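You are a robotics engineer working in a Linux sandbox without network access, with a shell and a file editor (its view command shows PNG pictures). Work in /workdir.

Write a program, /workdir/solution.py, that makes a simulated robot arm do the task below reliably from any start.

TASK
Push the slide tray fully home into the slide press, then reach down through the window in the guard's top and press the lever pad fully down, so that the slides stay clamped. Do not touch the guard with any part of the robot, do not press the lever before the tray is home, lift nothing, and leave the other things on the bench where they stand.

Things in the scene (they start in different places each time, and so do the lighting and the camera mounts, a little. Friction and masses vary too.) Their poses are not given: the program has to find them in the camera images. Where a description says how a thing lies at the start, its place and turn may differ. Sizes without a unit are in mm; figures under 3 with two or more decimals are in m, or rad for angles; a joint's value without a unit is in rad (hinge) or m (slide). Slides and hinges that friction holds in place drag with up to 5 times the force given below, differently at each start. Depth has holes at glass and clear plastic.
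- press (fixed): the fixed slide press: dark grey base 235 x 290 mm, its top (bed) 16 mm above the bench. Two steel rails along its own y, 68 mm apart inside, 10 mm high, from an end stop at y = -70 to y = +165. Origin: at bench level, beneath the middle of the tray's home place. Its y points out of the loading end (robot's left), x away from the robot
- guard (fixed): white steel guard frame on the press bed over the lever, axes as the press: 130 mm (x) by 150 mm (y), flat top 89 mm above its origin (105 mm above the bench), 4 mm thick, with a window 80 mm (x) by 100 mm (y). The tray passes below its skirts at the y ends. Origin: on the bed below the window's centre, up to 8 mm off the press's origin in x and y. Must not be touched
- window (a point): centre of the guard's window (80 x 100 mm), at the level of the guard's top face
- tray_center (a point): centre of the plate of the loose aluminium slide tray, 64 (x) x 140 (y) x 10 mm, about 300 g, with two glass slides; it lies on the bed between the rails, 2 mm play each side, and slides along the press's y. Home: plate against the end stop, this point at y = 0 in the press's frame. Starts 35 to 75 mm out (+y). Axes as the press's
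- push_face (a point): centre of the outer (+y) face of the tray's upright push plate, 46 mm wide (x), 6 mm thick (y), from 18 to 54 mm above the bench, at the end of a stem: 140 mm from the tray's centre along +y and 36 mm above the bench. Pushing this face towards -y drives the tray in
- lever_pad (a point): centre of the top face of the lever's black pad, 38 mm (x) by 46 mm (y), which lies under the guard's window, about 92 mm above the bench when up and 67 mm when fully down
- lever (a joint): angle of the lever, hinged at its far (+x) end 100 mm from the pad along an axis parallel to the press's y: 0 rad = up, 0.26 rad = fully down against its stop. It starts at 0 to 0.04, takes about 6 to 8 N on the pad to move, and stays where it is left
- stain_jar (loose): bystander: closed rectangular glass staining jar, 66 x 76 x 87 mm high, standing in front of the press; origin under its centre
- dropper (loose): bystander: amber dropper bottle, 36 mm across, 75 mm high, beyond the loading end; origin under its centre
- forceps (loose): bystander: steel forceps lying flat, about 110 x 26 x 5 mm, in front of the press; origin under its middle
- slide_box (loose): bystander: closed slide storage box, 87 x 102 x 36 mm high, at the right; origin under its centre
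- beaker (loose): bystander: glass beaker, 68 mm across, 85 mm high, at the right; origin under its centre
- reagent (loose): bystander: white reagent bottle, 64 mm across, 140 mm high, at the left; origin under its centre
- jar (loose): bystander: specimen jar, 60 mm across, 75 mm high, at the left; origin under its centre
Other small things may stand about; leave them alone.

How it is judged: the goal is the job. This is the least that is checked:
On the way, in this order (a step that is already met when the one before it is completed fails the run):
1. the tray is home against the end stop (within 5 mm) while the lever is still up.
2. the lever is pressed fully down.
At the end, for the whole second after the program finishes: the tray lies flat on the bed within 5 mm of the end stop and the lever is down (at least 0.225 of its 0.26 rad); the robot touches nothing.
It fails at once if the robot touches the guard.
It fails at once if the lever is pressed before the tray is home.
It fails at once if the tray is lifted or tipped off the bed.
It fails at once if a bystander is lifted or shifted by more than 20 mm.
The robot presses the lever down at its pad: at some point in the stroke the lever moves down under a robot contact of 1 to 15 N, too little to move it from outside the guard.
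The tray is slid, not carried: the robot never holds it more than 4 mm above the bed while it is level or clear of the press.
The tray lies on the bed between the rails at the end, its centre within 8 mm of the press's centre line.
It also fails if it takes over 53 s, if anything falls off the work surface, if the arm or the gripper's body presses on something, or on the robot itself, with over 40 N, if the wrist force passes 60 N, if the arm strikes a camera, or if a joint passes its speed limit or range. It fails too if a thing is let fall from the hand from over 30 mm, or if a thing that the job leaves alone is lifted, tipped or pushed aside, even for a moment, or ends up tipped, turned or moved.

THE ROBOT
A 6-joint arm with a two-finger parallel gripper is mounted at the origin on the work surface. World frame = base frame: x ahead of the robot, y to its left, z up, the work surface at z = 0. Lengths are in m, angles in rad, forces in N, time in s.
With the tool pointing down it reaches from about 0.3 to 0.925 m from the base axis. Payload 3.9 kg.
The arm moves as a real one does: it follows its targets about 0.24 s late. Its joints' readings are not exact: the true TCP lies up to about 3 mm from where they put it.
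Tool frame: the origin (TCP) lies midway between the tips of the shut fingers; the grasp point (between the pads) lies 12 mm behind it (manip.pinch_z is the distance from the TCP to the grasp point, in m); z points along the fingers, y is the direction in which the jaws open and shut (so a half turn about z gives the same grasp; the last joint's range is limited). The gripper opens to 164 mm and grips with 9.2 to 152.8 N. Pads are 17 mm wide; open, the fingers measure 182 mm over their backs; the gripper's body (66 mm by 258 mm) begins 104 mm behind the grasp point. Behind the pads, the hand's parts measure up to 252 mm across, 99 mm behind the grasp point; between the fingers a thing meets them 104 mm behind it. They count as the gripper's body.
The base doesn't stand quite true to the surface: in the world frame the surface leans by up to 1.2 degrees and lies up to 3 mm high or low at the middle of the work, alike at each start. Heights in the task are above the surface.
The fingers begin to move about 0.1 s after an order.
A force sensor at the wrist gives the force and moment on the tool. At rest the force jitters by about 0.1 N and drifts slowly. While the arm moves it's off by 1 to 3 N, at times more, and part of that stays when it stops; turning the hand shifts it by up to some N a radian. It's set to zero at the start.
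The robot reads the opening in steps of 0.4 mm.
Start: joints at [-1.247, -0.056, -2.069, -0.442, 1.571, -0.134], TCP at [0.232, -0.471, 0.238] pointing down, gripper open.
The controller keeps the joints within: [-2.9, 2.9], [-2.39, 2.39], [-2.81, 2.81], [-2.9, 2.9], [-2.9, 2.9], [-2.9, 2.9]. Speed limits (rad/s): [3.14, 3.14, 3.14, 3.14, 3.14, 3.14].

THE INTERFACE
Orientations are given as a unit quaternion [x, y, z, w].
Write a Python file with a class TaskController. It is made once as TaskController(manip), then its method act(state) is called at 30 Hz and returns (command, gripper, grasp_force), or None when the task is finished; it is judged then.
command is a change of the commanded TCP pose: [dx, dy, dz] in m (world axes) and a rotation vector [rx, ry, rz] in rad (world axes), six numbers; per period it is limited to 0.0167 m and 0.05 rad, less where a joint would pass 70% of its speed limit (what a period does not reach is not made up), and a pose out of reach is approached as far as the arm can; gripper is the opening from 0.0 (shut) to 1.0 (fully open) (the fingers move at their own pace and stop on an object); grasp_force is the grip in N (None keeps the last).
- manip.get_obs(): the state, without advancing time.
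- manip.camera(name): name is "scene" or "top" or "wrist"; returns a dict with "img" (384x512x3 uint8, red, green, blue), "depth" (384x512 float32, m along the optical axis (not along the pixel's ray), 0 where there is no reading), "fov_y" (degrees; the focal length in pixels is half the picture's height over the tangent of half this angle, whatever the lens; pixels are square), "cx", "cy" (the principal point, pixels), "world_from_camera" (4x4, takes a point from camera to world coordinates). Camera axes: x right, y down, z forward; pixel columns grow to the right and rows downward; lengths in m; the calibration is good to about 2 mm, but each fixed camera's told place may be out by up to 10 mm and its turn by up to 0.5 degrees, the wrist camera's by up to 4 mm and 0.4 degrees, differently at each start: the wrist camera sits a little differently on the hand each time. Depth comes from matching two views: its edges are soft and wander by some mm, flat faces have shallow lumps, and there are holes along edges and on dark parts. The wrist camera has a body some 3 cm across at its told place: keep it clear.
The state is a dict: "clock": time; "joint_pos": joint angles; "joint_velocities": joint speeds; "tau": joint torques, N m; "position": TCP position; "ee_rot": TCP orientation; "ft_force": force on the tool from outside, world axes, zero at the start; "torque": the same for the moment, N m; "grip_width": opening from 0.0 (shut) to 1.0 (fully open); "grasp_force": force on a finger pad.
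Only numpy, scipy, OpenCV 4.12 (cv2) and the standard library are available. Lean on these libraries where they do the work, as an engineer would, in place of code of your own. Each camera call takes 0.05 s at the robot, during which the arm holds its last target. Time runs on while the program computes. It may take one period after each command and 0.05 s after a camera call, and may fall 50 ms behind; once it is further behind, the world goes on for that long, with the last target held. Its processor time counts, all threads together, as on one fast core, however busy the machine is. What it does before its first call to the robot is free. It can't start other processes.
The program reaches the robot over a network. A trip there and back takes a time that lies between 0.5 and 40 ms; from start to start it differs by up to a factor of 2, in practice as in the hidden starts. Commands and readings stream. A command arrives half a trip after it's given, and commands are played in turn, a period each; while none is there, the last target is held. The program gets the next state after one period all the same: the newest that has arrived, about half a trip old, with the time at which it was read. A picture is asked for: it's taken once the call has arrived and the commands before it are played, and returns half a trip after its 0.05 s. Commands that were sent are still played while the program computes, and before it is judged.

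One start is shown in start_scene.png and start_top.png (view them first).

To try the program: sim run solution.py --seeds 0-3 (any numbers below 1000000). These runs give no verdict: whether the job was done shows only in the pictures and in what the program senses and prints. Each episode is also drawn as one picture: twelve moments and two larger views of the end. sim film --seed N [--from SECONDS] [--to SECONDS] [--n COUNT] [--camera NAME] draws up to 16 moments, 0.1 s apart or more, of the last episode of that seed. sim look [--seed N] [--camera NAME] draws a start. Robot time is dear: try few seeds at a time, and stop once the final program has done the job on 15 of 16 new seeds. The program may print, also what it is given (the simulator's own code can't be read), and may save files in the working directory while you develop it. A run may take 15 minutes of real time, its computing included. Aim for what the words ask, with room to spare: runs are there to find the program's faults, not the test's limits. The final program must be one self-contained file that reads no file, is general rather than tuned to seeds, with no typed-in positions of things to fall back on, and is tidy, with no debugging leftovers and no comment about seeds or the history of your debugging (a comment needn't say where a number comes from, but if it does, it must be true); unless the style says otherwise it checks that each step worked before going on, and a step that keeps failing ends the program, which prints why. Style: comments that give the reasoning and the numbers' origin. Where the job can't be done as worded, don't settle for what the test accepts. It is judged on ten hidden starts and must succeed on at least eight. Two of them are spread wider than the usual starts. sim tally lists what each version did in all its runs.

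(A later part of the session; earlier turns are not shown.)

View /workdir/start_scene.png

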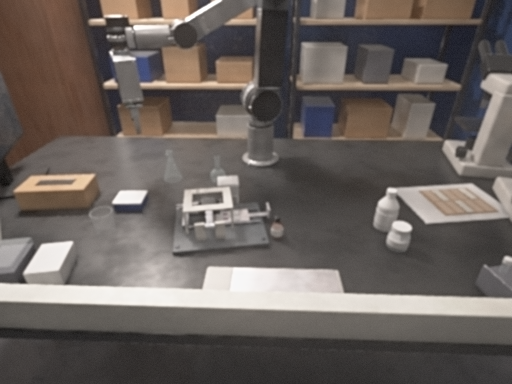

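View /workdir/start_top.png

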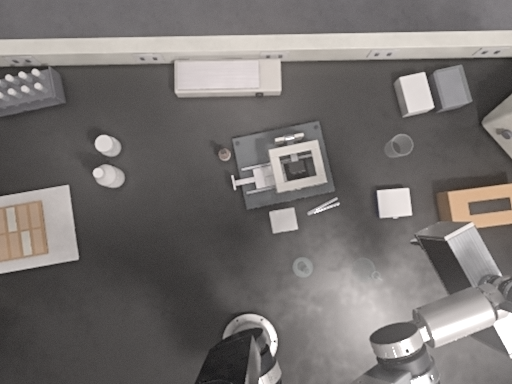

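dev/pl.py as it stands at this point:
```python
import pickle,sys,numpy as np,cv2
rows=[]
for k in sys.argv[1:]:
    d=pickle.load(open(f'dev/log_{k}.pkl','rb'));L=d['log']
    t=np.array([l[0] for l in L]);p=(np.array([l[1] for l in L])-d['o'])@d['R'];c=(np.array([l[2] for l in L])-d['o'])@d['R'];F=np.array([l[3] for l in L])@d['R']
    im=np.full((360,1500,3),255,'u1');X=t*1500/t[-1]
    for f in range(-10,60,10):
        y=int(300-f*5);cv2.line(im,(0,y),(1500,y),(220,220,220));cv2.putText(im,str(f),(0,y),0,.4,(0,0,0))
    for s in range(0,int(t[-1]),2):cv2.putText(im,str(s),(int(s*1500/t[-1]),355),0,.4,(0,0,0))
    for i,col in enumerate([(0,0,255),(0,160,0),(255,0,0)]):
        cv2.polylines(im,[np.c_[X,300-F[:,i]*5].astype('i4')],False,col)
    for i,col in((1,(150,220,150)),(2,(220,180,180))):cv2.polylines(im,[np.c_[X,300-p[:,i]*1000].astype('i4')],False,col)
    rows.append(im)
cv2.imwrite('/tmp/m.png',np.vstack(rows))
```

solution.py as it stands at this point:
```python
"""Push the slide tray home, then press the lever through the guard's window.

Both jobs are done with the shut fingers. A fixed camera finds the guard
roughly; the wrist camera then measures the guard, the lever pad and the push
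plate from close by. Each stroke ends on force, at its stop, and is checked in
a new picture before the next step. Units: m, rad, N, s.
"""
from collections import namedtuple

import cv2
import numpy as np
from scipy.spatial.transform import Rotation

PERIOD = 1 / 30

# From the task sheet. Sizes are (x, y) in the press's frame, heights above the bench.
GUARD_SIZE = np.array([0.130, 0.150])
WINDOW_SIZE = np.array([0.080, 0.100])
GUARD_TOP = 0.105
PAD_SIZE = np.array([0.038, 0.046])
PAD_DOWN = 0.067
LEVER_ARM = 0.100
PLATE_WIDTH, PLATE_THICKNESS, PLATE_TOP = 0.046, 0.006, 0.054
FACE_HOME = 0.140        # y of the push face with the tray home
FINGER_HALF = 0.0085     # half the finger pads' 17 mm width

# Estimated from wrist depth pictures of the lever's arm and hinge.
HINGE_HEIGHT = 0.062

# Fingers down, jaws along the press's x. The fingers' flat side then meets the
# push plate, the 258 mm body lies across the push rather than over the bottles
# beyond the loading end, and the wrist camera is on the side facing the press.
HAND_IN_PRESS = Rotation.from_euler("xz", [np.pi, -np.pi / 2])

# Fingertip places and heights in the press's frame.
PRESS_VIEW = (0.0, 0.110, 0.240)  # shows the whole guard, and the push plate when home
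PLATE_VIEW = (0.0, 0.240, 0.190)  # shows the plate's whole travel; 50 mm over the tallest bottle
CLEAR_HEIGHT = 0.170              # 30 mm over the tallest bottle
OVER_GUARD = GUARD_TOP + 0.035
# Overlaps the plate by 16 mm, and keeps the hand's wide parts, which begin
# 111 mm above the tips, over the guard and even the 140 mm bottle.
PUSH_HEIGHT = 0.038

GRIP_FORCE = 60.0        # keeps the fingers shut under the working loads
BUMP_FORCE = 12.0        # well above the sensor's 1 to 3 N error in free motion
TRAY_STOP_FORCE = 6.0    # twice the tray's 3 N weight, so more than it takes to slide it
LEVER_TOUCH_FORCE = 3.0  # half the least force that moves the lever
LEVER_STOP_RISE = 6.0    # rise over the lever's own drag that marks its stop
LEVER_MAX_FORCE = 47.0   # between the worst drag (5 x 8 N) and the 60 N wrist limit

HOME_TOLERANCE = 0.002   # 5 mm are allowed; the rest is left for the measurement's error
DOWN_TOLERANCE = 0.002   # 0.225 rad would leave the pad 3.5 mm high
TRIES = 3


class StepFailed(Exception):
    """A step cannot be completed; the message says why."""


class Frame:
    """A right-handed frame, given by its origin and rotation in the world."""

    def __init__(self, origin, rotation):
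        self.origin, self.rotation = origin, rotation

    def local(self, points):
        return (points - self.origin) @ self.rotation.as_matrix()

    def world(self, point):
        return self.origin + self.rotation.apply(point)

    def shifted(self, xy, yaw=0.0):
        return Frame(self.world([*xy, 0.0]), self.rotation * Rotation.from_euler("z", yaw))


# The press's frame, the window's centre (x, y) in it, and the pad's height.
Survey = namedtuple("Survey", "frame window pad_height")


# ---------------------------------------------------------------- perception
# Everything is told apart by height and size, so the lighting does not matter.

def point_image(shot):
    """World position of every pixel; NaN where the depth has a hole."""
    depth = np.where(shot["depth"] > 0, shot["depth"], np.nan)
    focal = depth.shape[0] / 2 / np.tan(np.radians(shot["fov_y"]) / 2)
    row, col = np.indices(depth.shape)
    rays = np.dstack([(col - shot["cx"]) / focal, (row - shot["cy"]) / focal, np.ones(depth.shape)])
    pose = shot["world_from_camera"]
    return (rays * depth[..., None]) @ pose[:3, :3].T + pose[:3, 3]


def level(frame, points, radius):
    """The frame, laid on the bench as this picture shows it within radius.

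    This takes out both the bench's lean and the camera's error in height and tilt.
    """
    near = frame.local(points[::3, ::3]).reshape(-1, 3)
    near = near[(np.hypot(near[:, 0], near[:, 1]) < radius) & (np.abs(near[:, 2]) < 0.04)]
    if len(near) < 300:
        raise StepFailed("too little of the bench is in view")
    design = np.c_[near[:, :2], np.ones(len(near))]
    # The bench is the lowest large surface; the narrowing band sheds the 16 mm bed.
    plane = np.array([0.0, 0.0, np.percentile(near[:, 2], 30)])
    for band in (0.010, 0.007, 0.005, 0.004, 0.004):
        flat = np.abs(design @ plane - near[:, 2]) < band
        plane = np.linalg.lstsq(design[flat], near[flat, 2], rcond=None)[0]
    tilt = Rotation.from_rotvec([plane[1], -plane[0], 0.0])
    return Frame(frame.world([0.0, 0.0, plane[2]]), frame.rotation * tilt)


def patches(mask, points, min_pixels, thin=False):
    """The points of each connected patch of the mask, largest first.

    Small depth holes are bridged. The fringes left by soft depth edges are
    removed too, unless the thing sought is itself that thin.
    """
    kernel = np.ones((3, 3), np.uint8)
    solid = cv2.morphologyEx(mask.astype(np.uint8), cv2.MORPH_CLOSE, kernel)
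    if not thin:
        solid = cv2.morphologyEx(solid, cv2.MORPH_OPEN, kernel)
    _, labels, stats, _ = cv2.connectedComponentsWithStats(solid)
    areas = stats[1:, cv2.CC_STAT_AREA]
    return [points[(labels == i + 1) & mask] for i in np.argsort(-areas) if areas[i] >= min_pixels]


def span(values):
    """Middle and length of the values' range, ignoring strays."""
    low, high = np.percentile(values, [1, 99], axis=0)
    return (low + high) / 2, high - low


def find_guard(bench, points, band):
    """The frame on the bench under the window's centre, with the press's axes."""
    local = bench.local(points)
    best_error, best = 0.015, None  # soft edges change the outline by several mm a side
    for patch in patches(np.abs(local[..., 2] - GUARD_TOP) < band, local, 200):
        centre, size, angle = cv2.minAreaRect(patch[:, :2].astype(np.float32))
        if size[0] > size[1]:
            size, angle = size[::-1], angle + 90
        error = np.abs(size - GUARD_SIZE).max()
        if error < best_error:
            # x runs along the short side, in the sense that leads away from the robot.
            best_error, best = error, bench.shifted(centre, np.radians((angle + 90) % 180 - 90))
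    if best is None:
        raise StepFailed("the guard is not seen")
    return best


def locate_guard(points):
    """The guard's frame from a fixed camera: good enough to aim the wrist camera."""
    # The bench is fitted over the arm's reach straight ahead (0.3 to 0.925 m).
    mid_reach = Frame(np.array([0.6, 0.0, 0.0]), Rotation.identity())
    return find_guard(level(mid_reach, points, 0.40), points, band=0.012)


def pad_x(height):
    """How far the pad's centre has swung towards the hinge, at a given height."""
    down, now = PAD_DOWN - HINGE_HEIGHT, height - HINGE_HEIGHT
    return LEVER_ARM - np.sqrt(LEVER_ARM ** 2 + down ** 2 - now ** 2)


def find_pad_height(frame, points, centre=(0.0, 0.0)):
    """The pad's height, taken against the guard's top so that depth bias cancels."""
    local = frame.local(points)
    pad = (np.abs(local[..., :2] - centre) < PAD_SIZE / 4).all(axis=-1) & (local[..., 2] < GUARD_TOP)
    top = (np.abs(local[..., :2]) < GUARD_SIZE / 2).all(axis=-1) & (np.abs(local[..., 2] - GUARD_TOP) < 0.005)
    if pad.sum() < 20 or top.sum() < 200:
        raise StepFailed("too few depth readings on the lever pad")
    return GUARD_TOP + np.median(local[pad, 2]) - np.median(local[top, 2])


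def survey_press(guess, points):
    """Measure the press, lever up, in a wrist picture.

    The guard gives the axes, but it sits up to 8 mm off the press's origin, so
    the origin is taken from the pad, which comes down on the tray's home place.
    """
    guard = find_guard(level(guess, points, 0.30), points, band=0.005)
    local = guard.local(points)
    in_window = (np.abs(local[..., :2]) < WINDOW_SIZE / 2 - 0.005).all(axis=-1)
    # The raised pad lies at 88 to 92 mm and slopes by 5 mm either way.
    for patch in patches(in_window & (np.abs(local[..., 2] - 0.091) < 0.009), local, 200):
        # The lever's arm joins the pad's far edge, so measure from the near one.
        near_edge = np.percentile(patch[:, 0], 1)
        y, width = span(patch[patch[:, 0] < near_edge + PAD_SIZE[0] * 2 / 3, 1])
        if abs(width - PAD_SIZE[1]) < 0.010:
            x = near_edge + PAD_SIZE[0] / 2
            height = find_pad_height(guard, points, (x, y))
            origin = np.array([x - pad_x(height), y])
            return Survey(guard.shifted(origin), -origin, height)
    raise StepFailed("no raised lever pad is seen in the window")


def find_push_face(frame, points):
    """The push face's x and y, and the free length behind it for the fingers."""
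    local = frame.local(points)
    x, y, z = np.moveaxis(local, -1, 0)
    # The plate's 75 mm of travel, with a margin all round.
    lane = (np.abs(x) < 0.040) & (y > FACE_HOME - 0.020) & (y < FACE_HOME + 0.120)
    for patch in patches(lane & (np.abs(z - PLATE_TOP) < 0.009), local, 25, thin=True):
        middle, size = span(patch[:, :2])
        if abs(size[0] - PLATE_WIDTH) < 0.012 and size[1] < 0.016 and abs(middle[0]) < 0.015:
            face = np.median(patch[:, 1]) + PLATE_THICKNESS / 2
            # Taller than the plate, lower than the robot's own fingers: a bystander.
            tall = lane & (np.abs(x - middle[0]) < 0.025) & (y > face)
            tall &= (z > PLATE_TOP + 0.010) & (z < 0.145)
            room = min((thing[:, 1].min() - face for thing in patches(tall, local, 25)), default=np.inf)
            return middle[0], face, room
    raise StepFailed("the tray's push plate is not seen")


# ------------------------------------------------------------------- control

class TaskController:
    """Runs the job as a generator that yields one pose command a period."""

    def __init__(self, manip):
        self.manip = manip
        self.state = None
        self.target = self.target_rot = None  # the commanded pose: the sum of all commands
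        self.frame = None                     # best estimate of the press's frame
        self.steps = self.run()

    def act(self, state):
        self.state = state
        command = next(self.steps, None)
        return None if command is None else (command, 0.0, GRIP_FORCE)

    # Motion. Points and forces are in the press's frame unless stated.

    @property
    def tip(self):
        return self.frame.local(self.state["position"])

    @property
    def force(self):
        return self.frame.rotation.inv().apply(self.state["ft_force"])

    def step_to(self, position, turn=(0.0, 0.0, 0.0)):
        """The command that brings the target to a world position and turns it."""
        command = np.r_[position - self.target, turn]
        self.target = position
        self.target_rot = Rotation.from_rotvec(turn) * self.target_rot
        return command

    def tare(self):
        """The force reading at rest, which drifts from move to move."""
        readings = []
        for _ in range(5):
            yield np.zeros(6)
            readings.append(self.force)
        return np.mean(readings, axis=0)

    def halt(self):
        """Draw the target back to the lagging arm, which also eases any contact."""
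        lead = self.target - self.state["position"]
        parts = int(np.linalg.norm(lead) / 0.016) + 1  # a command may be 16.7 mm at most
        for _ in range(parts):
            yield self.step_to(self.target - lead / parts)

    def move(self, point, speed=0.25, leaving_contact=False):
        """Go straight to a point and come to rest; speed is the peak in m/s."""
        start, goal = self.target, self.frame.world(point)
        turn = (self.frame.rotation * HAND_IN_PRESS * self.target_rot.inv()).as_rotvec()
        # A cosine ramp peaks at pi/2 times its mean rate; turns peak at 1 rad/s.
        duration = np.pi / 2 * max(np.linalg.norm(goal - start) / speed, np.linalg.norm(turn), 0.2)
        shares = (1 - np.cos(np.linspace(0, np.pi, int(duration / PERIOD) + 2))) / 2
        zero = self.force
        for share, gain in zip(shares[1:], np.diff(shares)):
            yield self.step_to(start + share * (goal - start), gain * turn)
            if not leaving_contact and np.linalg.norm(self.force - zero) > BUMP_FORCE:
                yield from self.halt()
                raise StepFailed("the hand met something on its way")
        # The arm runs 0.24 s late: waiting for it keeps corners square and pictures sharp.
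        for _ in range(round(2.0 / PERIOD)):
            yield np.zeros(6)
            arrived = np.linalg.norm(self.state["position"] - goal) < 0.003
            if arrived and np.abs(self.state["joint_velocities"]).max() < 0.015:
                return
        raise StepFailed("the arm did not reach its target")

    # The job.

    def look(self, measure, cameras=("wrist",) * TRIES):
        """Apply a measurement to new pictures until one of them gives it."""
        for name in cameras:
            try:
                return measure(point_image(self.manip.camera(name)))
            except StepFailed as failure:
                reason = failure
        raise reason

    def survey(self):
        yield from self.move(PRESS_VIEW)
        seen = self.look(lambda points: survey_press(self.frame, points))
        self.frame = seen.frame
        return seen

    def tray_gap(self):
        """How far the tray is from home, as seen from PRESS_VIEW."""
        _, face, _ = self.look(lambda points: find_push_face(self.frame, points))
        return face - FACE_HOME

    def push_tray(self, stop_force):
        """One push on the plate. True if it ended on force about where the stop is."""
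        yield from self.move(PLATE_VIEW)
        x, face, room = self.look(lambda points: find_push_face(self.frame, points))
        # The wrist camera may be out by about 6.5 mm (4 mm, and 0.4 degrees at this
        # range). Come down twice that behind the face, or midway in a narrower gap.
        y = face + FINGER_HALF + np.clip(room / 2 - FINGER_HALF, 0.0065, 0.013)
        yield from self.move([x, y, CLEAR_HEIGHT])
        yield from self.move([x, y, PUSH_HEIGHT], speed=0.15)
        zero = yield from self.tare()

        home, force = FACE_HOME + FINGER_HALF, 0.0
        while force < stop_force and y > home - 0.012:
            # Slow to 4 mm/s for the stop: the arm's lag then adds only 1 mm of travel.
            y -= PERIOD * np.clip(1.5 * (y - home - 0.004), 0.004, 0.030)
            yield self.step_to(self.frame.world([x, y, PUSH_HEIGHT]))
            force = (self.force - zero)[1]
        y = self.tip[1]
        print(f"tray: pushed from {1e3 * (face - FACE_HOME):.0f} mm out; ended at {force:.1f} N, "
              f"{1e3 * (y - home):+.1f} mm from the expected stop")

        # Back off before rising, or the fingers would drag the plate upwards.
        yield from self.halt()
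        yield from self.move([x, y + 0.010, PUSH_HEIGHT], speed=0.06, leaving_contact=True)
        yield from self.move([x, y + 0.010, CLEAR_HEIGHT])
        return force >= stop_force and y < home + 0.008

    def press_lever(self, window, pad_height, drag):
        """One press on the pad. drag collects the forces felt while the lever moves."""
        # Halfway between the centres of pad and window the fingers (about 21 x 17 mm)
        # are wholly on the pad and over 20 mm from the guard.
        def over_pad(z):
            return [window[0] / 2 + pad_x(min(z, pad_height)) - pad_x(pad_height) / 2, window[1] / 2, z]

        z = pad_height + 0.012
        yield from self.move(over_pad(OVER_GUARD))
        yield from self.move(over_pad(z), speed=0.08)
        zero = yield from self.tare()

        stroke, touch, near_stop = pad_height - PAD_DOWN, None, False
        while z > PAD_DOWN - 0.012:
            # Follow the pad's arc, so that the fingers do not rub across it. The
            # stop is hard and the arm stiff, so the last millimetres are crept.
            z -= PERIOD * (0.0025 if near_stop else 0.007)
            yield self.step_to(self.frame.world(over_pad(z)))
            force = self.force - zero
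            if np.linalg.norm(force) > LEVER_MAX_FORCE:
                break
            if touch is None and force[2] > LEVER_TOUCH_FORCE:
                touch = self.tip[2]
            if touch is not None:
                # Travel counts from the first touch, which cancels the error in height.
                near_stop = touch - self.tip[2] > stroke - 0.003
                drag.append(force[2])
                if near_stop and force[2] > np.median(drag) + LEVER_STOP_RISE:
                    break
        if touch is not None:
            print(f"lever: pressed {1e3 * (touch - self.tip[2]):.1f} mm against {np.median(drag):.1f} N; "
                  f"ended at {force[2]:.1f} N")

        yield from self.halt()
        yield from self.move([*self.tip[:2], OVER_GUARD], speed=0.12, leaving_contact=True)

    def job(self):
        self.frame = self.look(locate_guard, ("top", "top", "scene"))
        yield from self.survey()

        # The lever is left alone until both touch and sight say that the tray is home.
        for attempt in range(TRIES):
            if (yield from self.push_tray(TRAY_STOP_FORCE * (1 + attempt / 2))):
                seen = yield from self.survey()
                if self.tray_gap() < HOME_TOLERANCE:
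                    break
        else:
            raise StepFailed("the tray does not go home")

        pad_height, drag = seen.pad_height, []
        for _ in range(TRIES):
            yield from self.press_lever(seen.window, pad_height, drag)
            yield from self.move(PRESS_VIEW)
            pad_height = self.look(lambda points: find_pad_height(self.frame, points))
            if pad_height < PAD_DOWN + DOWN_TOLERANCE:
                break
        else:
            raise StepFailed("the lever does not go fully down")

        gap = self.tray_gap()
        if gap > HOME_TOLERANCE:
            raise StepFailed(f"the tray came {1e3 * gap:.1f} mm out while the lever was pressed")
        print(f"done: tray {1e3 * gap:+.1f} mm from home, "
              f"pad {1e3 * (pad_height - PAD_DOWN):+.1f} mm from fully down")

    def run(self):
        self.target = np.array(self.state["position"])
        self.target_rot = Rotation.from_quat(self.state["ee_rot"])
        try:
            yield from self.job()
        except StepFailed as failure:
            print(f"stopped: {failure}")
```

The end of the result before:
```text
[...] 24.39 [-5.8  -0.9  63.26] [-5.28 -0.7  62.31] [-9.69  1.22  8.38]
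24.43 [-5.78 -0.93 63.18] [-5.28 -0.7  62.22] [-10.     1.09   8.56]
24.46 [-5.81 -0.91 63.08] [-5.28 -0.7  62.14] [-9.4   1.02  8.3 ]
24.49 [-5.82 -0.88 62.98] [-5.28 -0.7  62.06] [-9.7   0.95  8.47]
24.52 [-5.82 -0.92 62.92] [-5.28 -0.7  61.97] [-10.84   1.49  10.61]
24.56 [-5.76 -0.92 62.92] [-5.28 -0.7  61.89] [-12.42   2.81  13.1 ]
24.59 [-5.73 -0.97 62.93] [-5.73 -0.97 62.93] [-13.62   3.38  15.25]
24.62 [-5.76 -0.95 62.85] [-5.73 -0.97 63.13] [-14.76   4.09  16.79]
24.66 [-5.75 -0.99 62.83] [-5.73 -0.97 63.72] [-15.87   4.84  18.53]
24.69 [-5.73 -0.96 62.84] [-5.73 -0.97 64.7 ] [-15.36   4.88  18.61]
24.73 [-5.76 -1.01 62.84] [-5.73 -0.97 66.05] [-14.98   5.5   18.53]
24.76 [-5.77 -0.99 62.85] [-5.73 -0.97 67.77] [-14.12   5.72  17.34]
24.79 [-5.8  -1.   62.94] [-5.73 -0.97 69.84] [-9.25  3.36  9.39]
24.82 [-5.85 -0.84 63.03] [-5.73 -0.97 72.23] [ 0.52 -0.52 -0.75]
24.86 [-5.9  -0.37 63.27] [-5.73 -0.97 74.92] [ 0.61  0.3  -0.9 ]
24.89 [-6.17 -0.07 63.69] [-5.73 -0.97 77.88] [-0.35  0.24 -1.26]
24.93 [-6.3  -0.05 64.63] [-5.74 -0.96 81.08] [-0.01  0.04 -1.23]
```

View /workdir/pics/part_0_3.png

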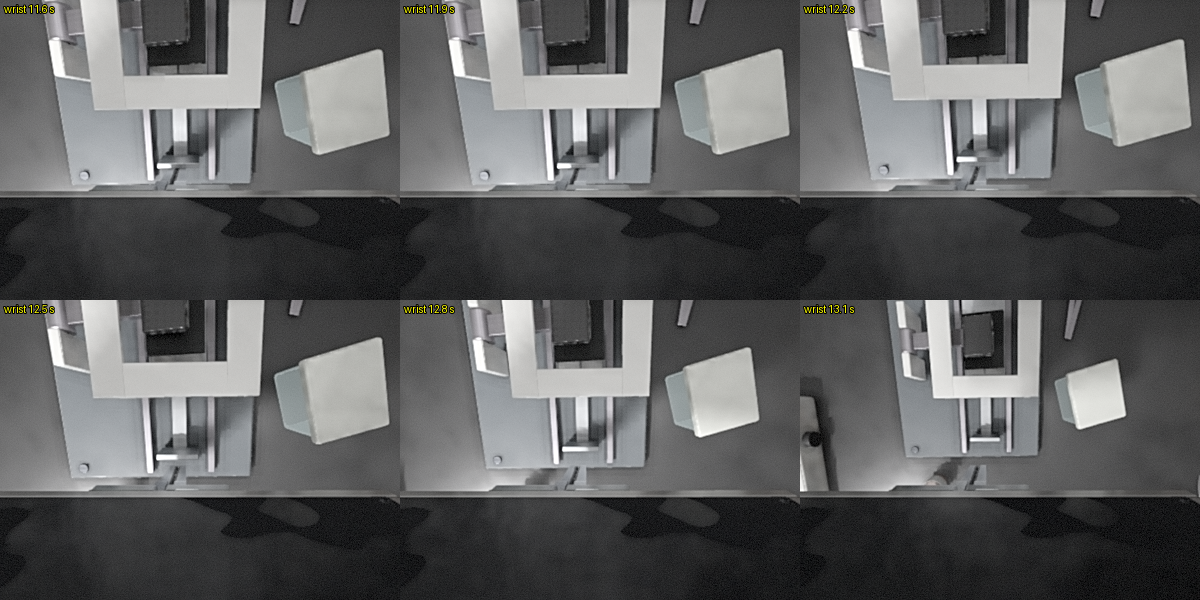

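```bash
cd /workdir; python3 - <<'E'
s=open('solution.py').read()
def rep(a,b):
    global s
    assert s.count(a)==1,a
    s=s.replace(a,b)
rep("TRAY_STOP_FORCE = 6.0    # twice the tray's 3 N weight, so more than it takes to slide it",
    "TRAY_STOP_FORCE = 5.0    # well above the tray's 3 N weight, so more than it takes to slide it")
rep("""60 N wrist limit
""","""60 N wrist limit
# Sideways give on the pad, m/s per N. Against the arm's measured 10 to 20 N/mm
# it settles in under a second, slow enough to be stable with the arm's lag.
SIDE_GIVE = 0.00012
""")
rep("y < home + 0.008","y < home + 0.010")
rep("""        while z > PAD_DOWN - 0.012:
            # Follow the pad's arc, so that the fingers do not rub across it. The
            # stop is hard and the arm stiff, so the last millimetres are crept.
            z -= PERIOD * (0.0025 if near_stop else 0.007)
            yield self.step_to(self.frame.world(over_pad(z)))
            force = self.force - zero
""","""        give = np.zeros(3)
        while z > PAD_DOWN - 0.012:
            # The stop is hard and the arm stiff, so the last millimetres are crept.
            z -= PERIOD * (0.0025 if near_stop else 0.007)
            yield self.step_to(self.frame.world(over_pad(z) + give))
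            force = self.force - zero
            # Following the pad's arc and yielding up to 3 mm to what side force
            # remains keeps the contact close to the least that moves the lever.
            give[:2] = np.clip(give[:2] + SIDE_GIVE * PERIOD * force[:2], -0.003, 0.003)
""")
rep("""        # Halfway between the centres of pad and window the fingers (about 21 x 17 mm)
        # are wholly on the pad and over 20 mm from the guard.
        def over_pad(z):
            return [window[0] / 2 + pad_x(min(z, pad_height)) - pad_x(pad_height) / 2, window[1] / 2, z]
""","""        # Halfway between the centres of pad and window the fingers (about 21 x 17 mm
        # in wrist pictures) are wholly on the pad and over 20 mm from the guard.
        def over_pad(z):
            swing = pad_x(min(z, pad_height)) - pad_x(pad_height)
            return np.array([(window[0] + pad_x(pad_height)) / 2 + swing, window[1] / 2, z])
""")
open('solution.py','w').write(s)
E
rm dev/log_*; cat solution.py dev/tail.py > dev/logged.py; sim run dev/logged.py --seeds 28-29
python3 dev/pl.py $(ls -tr dev/log_*|sed 's/.*log_//;s/.pkl//'); sim film --seed 28 --from 17 --to 27 --n 8 --camera wrist
```

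View /tmp/m.png

```text
seed 28: ran (29.57 s)
  peaks (forces smoothed over 0.04 s; joint_speed as a share of its limit): {'wrist_N': 18.69, 'joint_speed': 0.26}
  printed:
    tray: pushed from 67 mm out; ended at 5.6 N, +4.3 mm from the expected stop
    lever: pressed 24.4 mm against 8.7 N; ended at 14.8 N
    done: tray -0.9 mm from home, pad -0.1 mm from fully down
    log 576684
seed 29: ran (29.74 s)
  peaks (forces smoothed over 0.04 s; joint_speed as a share of its limit): {'wrist_N': 21.54, 'joint_speed': 0.32}
  printed:
    tray: pushed from 44 mm out; ended at 5.0 N, -1.4 mm from the expected stop
    lever: pressed 26.0 mm against 8.9 N; ended at 15.2 N
    done: tray -1.1 mm from home, pad +0.0 mm from fully down
    log 421167
seed 28 drawn, picture: /workdir/pics/film_11_28.png
seed 29 drawn, picture: /workdir/pics/film_11_29.png
2 run
picture: /workdir/pics/part_1_28.png
```

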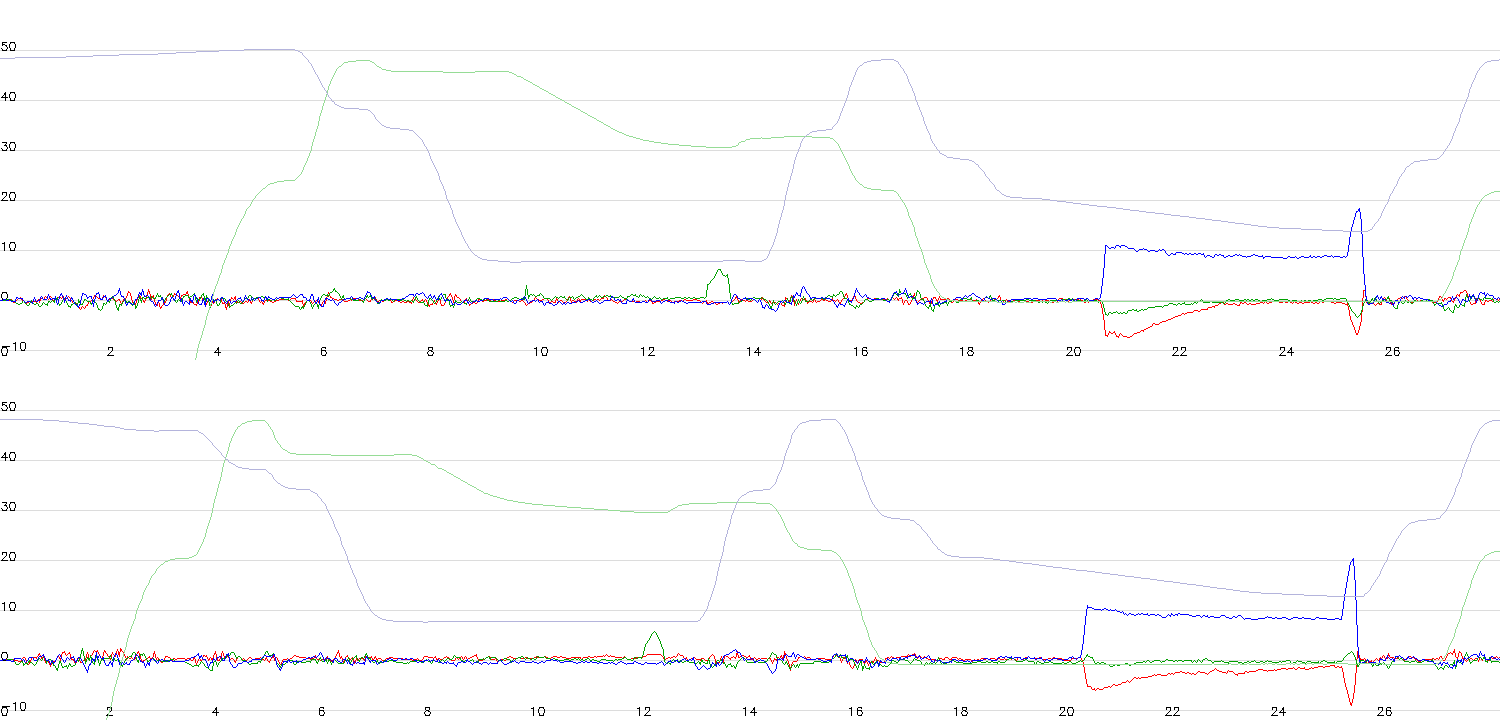

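```bash
cd /workdir; python3 - <<'E'
s=open('solution.py').read()
def rep(a,b):
    global s
    assert s.count(a)==1,a
    s=s.replace(a,b)
rep("""# Sideways give on the pad, m/s per N. Against the arm's measured 10 to 20 N/mm
# it settles in under a second, slow enough to be stable with the arm's lag.
""","""# Sideways give on the pad, m/s per N. It sheds a side force in a second or two,
# slowly enough to be stable with the arm's lag.
""")
rep("home, force = FACE_HOME + FINGER_HALF, 0.0","home, force, readings = FACE_HOME + FINGER_HALF, 0.0, [0.0]")
rep("""            force = (self.force - zero)[1]
""","""            readings.append((self.force - zero)[1])
            force = min(readings[-2:])  # ignores the brief spike of first meeting the plate
""")
open('solution.py','w').write(s)
E
cat > dev/off2.py <<'E'
import pickle,sys,glob,numpy as np
sys.path.insert(0,'.')
from solution import *
rng=np.random.default_rng(0);bad=n=0;worst=np.zeros(4)
for fn in glob.glob('dev/log_*'):
    d=pickle.load(open(fn,'rb'));sh=[c for _,c in d['shots']]
    ref=None
    for it in range(25):
        c=d['o'];M=np.eye(4);holes=0
        if it:
            Rz=Rotation.from_euler('z',rng.uniform(-.6,.6)).as_matrix();to=np.array([rng.uniform(.38,.72),rng.uniform(-.28,.25),c[2]])
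            M[:3,:3]=Rz;M[:3,3]=to-Rz@c;holes=rng.uniform(0,.3)
        P=[point_image(dict(s,world_from_camera=M@s['world_from_camera'],depth=s['depth']*(rng.random((384,512))>holes))) for s in sh]
        n+=1
        try:
            g=locate_guard(P[0]);s=survey_press(g,P[1]);f=find_push_face(s.frame,P[2]);s2=survey_press(s.frame,P[3]);f2=find_push_face(s2.frame,P[4]);h=find_pad_height(s2.frame,P[5])
            v=np.array([f[0],f[1],f2[1],h])
            if ref is None: ref=v;print(f,s.window)
            worst=np.maximum(worst,abs(v-ref))
        except StepFailed as e: bad+=1;print(e,holes)
print(n,bad,worst*1e3)
E
python3 dev/off2.py
```

View /workdir/pics/part_1_28.png

```text
(np.float64(0.001455511482960038), np.float64(0.18399650754968466), inf) [-0.00614984 -0.00851058]
(np.float64(0.0004799608971549126), np.float64(0.20710234811244804), inf) [-0.0061925  -0.00320533]
50 0 [2.41503928 1.13344802 0.41969142 0.13092184]
```

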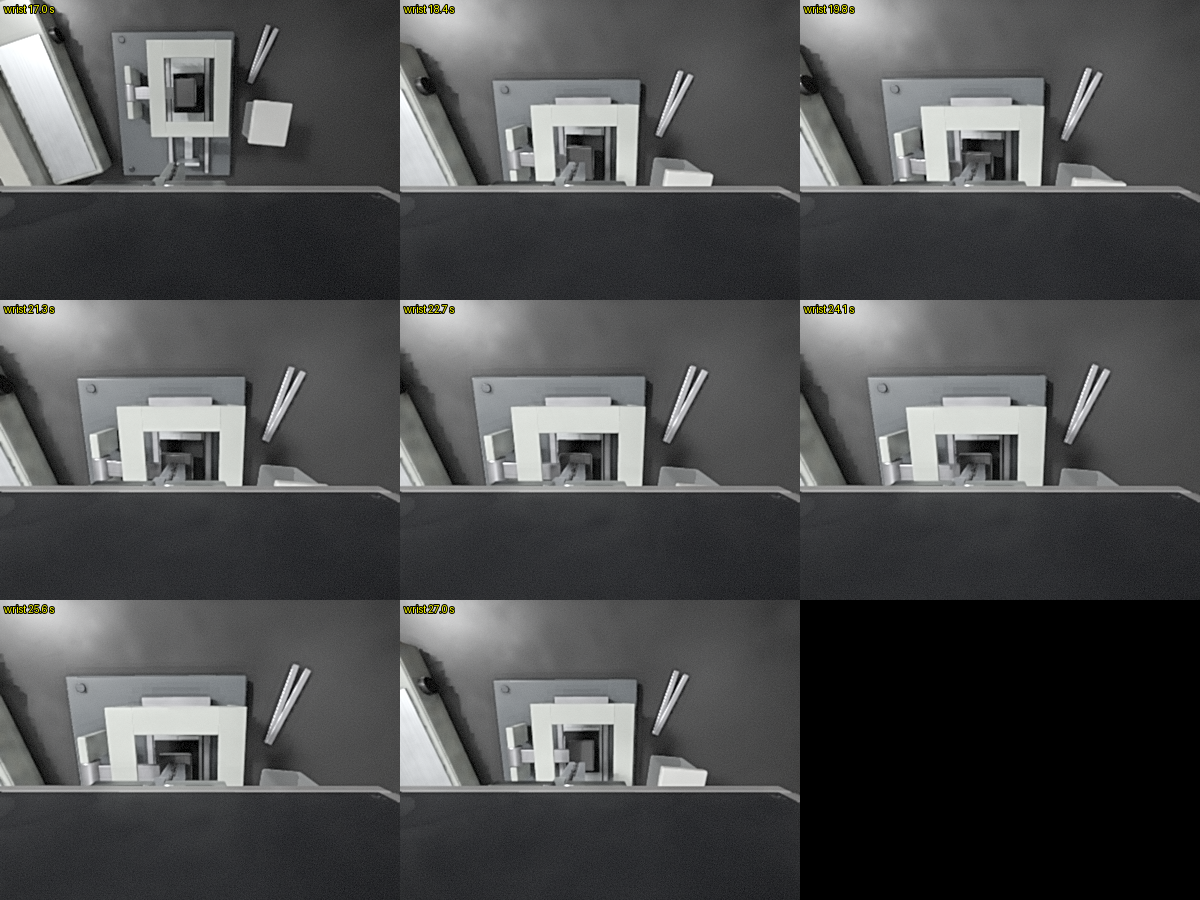

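```bash
cd /workdir; sim run solution.py --seeds 1000-1007
```

```text
seed 1000: ran (30.97 s)
  peaks (forces smoothed over 0.04 s; joint_speed as a share of its limit): {'wrist_N': 19.51, 'joint_speed': 0.25}
  printed:
    tray: pushed from 69 mm out; ended at 5.5 N, +2.7 mm from the expected stop
    lever: pressed 28.3 mm against 8.6 N; ended at 14.7 N
    done: tray -1.1 mm from home, pad +0.3 mm from fully down
seed 1001: ran (29.81 s)
  peaks (forces smoothed over 0.04 s; joint_speed as a share of its limit): {'wrist_N': 19.85, 'joint_speed': 0.28}
  printed:
    tray: pushed from 42 mm out; ended at 5.7 N, -1.9 mm from the expected stop
    lever: pressed 26.0 mm against 8.3 N; ended at 15.0 N
    done: tray -0.6 mm from home, pad +0.1 mm from fully down
seed 1002: ran (30.7 s)
  peaks (forces smoothed over 0.04 s; joint_speed as a share of its limit): {'wrist_N': 21.39, 'joint_speed': 0.3}
  printed:
    tray: pushed from 51 mm out; ended at 5.3 N, -0.4 mm from the expected stop
    lever: pressed 26.7 mm against 8.8 N; ended at 14.9 N
    done: tray -1.9 mm from home, pad -0.0 mm from fully down
seed 1003: ran (30.83 s)
  peaks (forces smoothed over 0.04 s; joint_speed as a share of its limit): {'wrist_N': 19.72, 'joint_speed': 0.24}
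  printed:
    tray: pushed from 63 mm out; ended at 5.1 N, -1.6 mm from the expected stop
    lever: pressed 26.2 mm against 8.8 N; ended at 15.1 N
    done: tray -0.8 mm from home, pad +0.3 mm from fully down
seed 1004: ran (31.3 s)
  peaks (forces smoothed over 0.04 s; joint_speed as a share of its limit): {'wrist_N': 21.46, 'joint_speed': 0.26}
  printed:
    tray: pushed from 67 mm out; ended at 5.3 N, -2.2 mm from the expected stop
    lever: pressed 26.8 mm against 8.4 N; ended at 15.5 N
    done: tray -0.8 mm from home, pad -0.1 mm from fully down
seed 1005: ran (28.61 s)
  peaks (forces smoothed over 0.04 s; joint_speed as a share of its limit): {'wrist_N': 21.13, 'joint_speed': 0.29}
  printed:
    tray: pushed from 49 mm out; ended at 5.2 N, +5.0 mm from the expected stop
    lever: pressed 27.2 mm against 9.0 N; ended at 15.6 N
    done: tray -1.8 mm from home, pad -0.0 mm from fully down
seed 1006: ran (29.01 s)
  peaks (forces smoothed over 0.04 s; joint_speed as a share of its limit): {'wrist_N': 21.55, 'joint_speed': 0.26}
  printed:
    tray: pushed from 55 mm out; ended at 5.6 N, +4.1 mm from the expected stop
    lever: pressed 27.1 mm against 8.9 N; ended at 16.6 N
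    done: tray -1.5 mm from home, pad -0.1 mm from fully down
seed 1007: ran (28.57 s)
  peaks (forces smoothed over 0.04 s; joint_speed as a share of its limit): {'wrist_N': 21.06, 'joint_speed': 0.27}
  printed:
    tray: pushed from 37 mm out; ended at 5.4 N, +4.2 mm from the expected stop
    lever: pressed 27.4 mm against 9.2 N; ended at 15.4 N
    done: tray -0.8 mm from home, pad +0.0 mm from fully down
seed 1000 drawn, picture: /workdir/pics/film_19_1000.png
seed 1001 drawn, picture: /workdir/pics/film_19_1001.png
seed 1002 drawn, picture: /workdir/pics/film_19_1002.png
seed 1003 drawn, picture: /workdir/pics/film_19_1003.png
seed 1004 drawn, picture: /workdir/pics/film_19_1004.png
seed 1005 drawn, picture: /workdir/pics/film_19_1005.png
seed 1006 drawn, picture: /workdir/pics/film_19_1006.png
seed 1007 drawn, picture: /workdir/pics/film_19_1007.png
8 run
```

```bash
cd /workdir; sim run solution.py --seeds 1008-1015; sim tally solution.py; python3 -c "
import cv2,numpy as np,glob
for b in (0,1):
    ims=[]
    for s in range(1000+8*b,1008+8*b):
        im=cv2.imread(glob.glob(f'pics/film_*_{s}.png')[0]);ims.append(np.hstack([cv2.resize(im[0:225,0:300],(400,300))[:290],im[675:965,60:540]]))
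    cv2.imwrite(f'/tmp/e{b}.png',np.vstack([np.hstack(ims[i:i+2]) for i in range(0,8,2)]))"
```

View /tmp/e0.png

View /tmp/e1.png

```text
seed 1008: ran (29.81 s)
  peaks (forces smoothed over 0.04 s; joint_speed as a share of its limit): {'wrist_N': 21.49, 'joint_speed': 0.27}
  printed:
    tray: pushed from 50 mm out; ended at 5.6 N, +0.8 mm from the expected stop
    lever: pressed 23.3 mm against 9.5 N; ended at 16.0 N
    done: tray -0.3 mm from home, pad -0.1 mm from fully down
seed 1009: ran (28.84 s)
  peaks (forces smoothed over 0.04 s; joint_speed as a share of its limit): {'wrist_N': 19.68, 'joint_speed': 0.24}
  printed:
    tray: pushed from 41 mm out; ended at 5.2 N, -2.3 mm from the expected stop
    lever: pressed 24.1 mm against 9.6 N; ended at 16.5 N
    done: tray -1.0 mm from home, pad -0.2 mm from fully down
seed 1010: ran (28.47 s)
  peaks (forces smoothed over 0.04 s; joint_speed as a share of its limit): {'wrist_N': 20.37, 'joint_speed': 0.25}
  printed:
    tray: pushed from 61 mm out; ended at 5.2 N, +2.2 mm from the expected stop
    lever: pressed 23.5 mm against 8.9 N; ended at 16.1 N
    done: tray -0.7 mm from home, pad -0.1 mm from fully down
seed 1011: ran (29.87 s)
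  peaks (forces smoothed over 0.04 s; joint_speed as a share of its limit): {'wrist_N': 19.95, 'joint_speed': 0.27}
  printed:
    tray: pushed from 55 mm out; ended at 5.5 N, +0.5 mm from the expected stop
    lever: pressed 26.3 mm against 8.5 N; ended at 15.3 N
    done: tray -1.9 mm from home, pad -0.1 mm from fully down
seed 1012: ran (30.3 s)
  peaks (forces smoothed over 0.04 s; joint_speed as a share of its limit): {'wrist_N': 19.48, 'joint_speed': 0.23}
  printed:
    tray: pushed from 62 mm out; ended at 5.4 N, -0.5 mm from the expected stop
    lever: pressed 24.7 mm against 9.2 N; ended at 15.2 N
    done: tray -1.0 mm from home, pad +0.1 mm from fully down
seed 1013: ran (29.11 s)
  peaks (forces smoothed over 0.04 s; joint_speed as a share of its limit): {'wrist_N': 19.59, 'joint_speed': 0.23}
  printed:
    tray: pushed from 57 mm out; ended at 5.1 N, +0.5 mm from the expected stop
    lever: pressed 24.3 mm against 7.6 N; ended at 14.8 N
    done: tray -1.1 mm from home, pad +0.1 mm from fully down
seed 1014: ran (30.77 s)
  peaks (forces smoothed over 0.04 s; joint_speed as a share of its limit): {'wrist_N': 19.69, 'joint_speed': 0.26}
  printed:
    tray: pushed from 58 mm out; ended at 5.7 N, -0.7 mm from the expected stop
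    lever: pressed 23.9 mm against 9.2 N; ended at 15.3 N
    done: tray -1.8 mm from home, pad -0.1 mm from fully down
seed 1015: ran (30.37 s)
  peaks (forces smoothed over 0.04 s; joint_speed as a share of its limit): {'wrist_N': 19.13, 'joint_speed': 0.27}
  printed:
    tray: pushed from 48 mm out; ended at 5.1 N, +0.4 mm from the expected stop
    lever: pressed 28.9 mm against 8.4 N; ended at 14.4 N
    done: tray -0.7 mm from home, pad +0.2 mm from fully down
seed 1008 drawn, picture: /workdir/pics/film_27_1008.png
seed 1009 drawn, picture: /workdir/pics/film_27_1009.png
seed 1010 drawn, picture: /workdir/pics/film_27_1010.png
seed 1011 drawn, picture: /workdir/pics/film_27_1011.png
seed 1012 drawn, picture: /workdir/pics/film_27_1012.png
seed 1013 drawn, picture: /workdir/pics/film_27_1013.png
seed 1014 drawn, picture: /workdir/pics/film_27_1014.png
seed 1015 drawn, picture: /workdir/pics/film_27_1015.png
8 run
version 1, dev/probe0.py: 1 runs, on seeds 0; peak wrist force 0 N, highest fall 0 mm, largest shift of a thing to be left alone 0 mm
version 2, dev/probe1.py: 2 runs, on seeds 0-1; peak wrist force 3 N, highest fall 0 mm, largest shift of a thing to be left alone 0 mm
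version 3, dev/logged.py: 2 runs, on seeds 0-1; peak wrist force 38 N, highest fall 0 mm, largest shift of a thing to be left alone 0 mm
version 4, dev/logged.py: 4 runs, on seeds 2-5; peak wrist force 24 N, highest fall 0 mm, largest shift of a thing to be left alone 0 mm
version 5, dev/logged.py: 2 runs, on seeds 28-29; peak wrist force 22 N, highest fall 0 mm, largest shift of a thing to be left alone 0 mm
version 6, solution.py as it stands: 16 runs, on seeds 1000-1015; peak wrist force 22 N, highest fall 0 mm, largest shift of a thing to be left alone 0 mm
```

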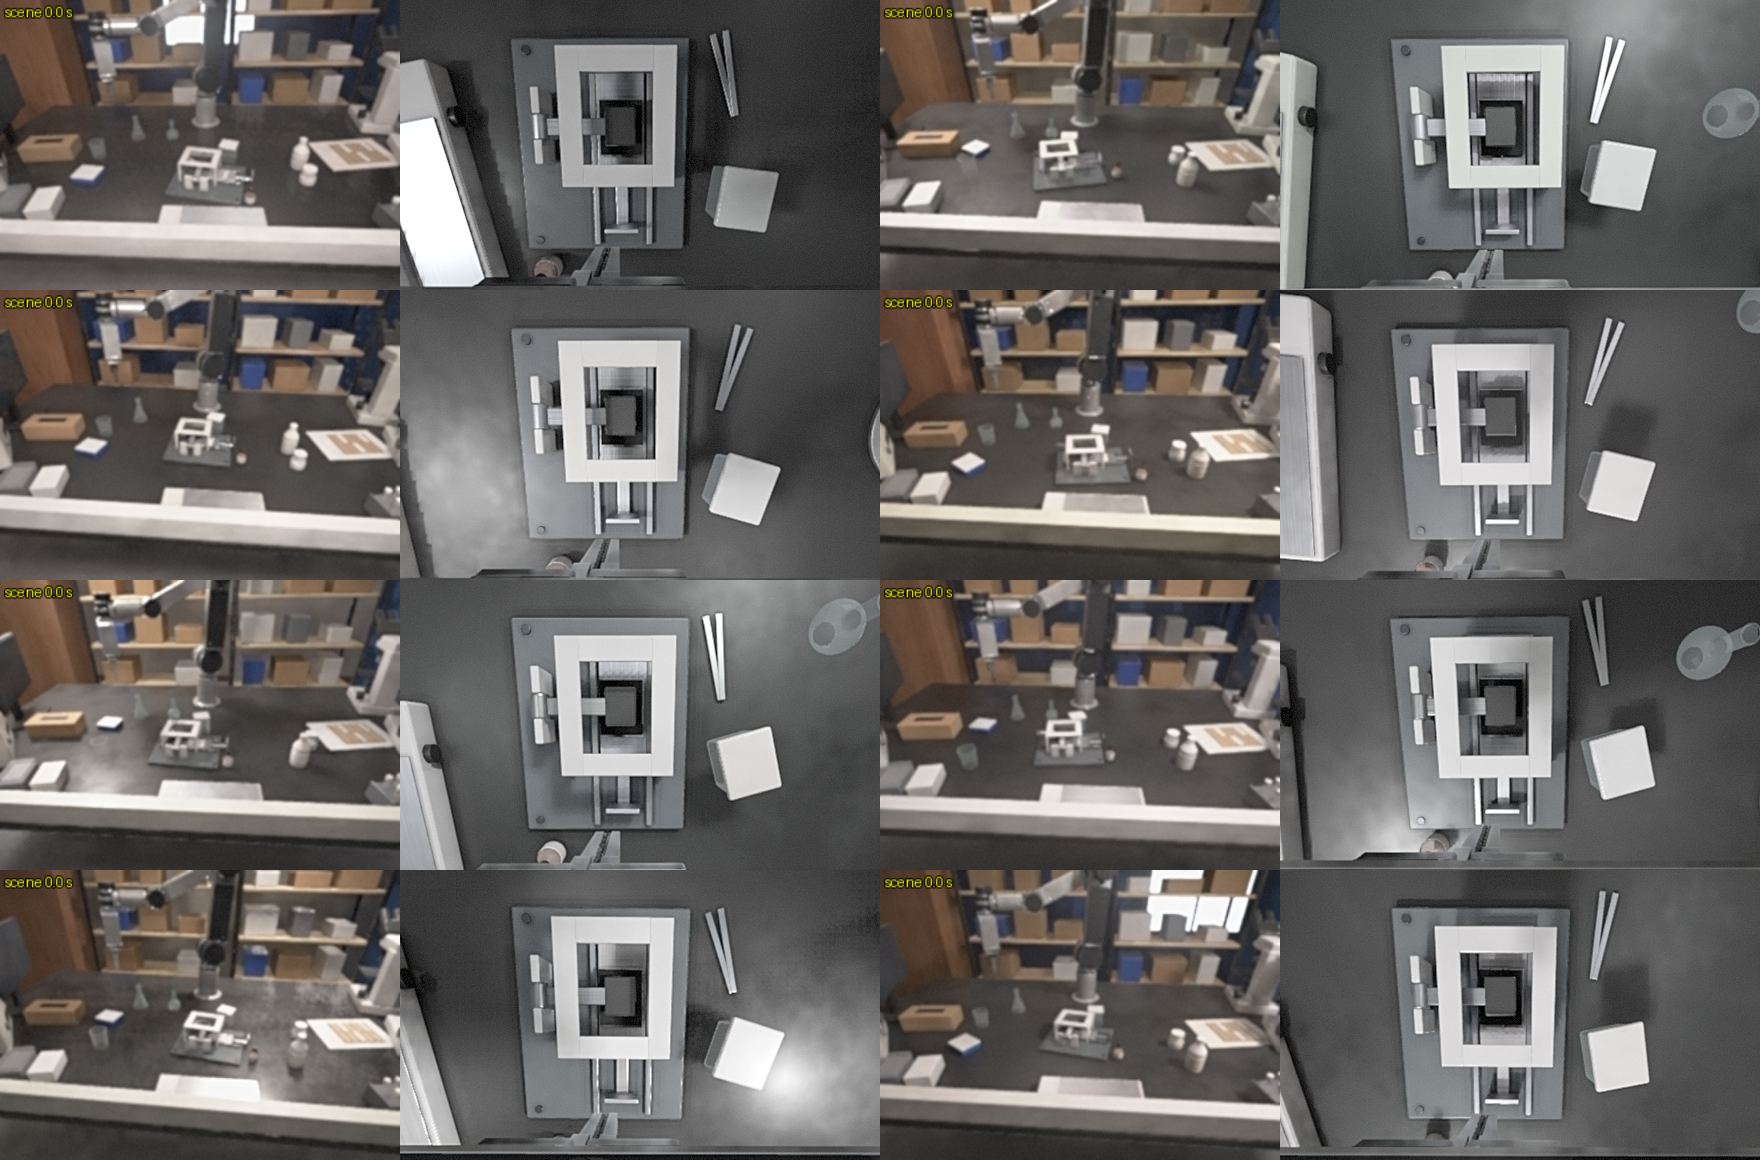

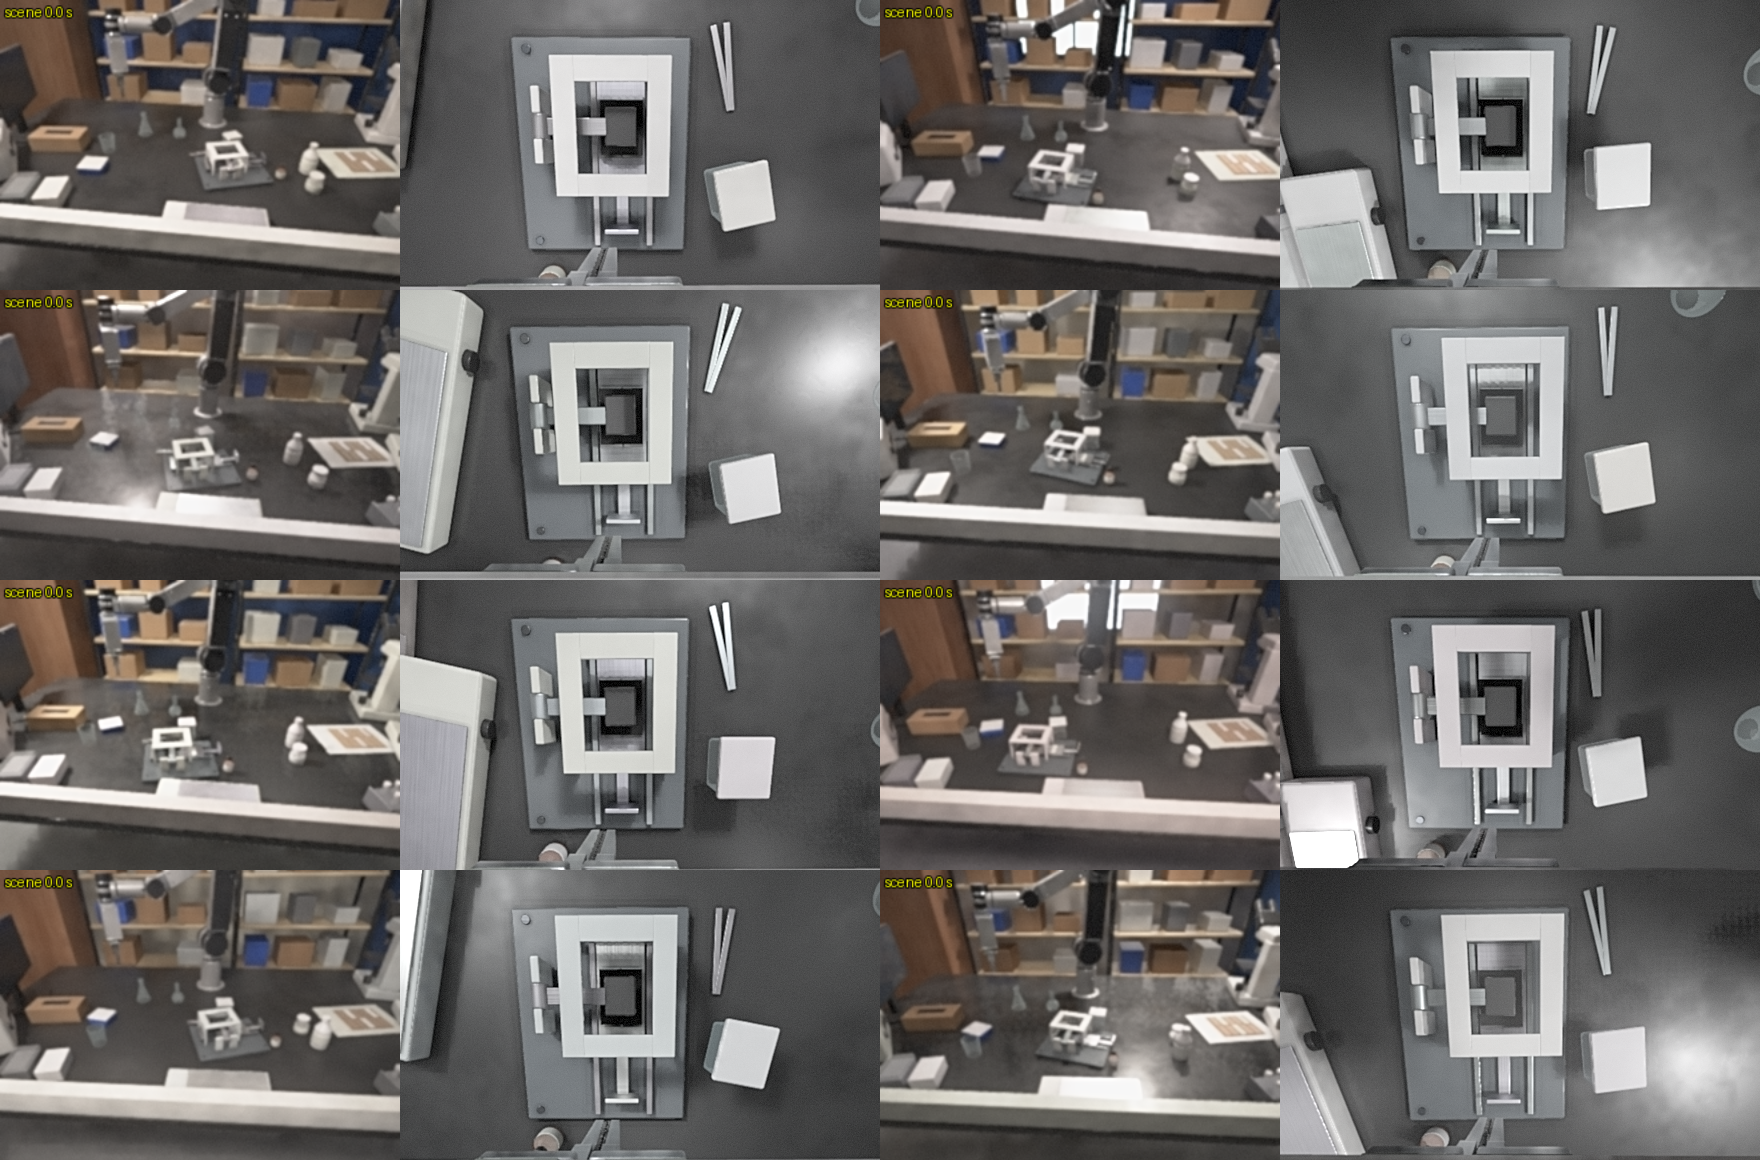

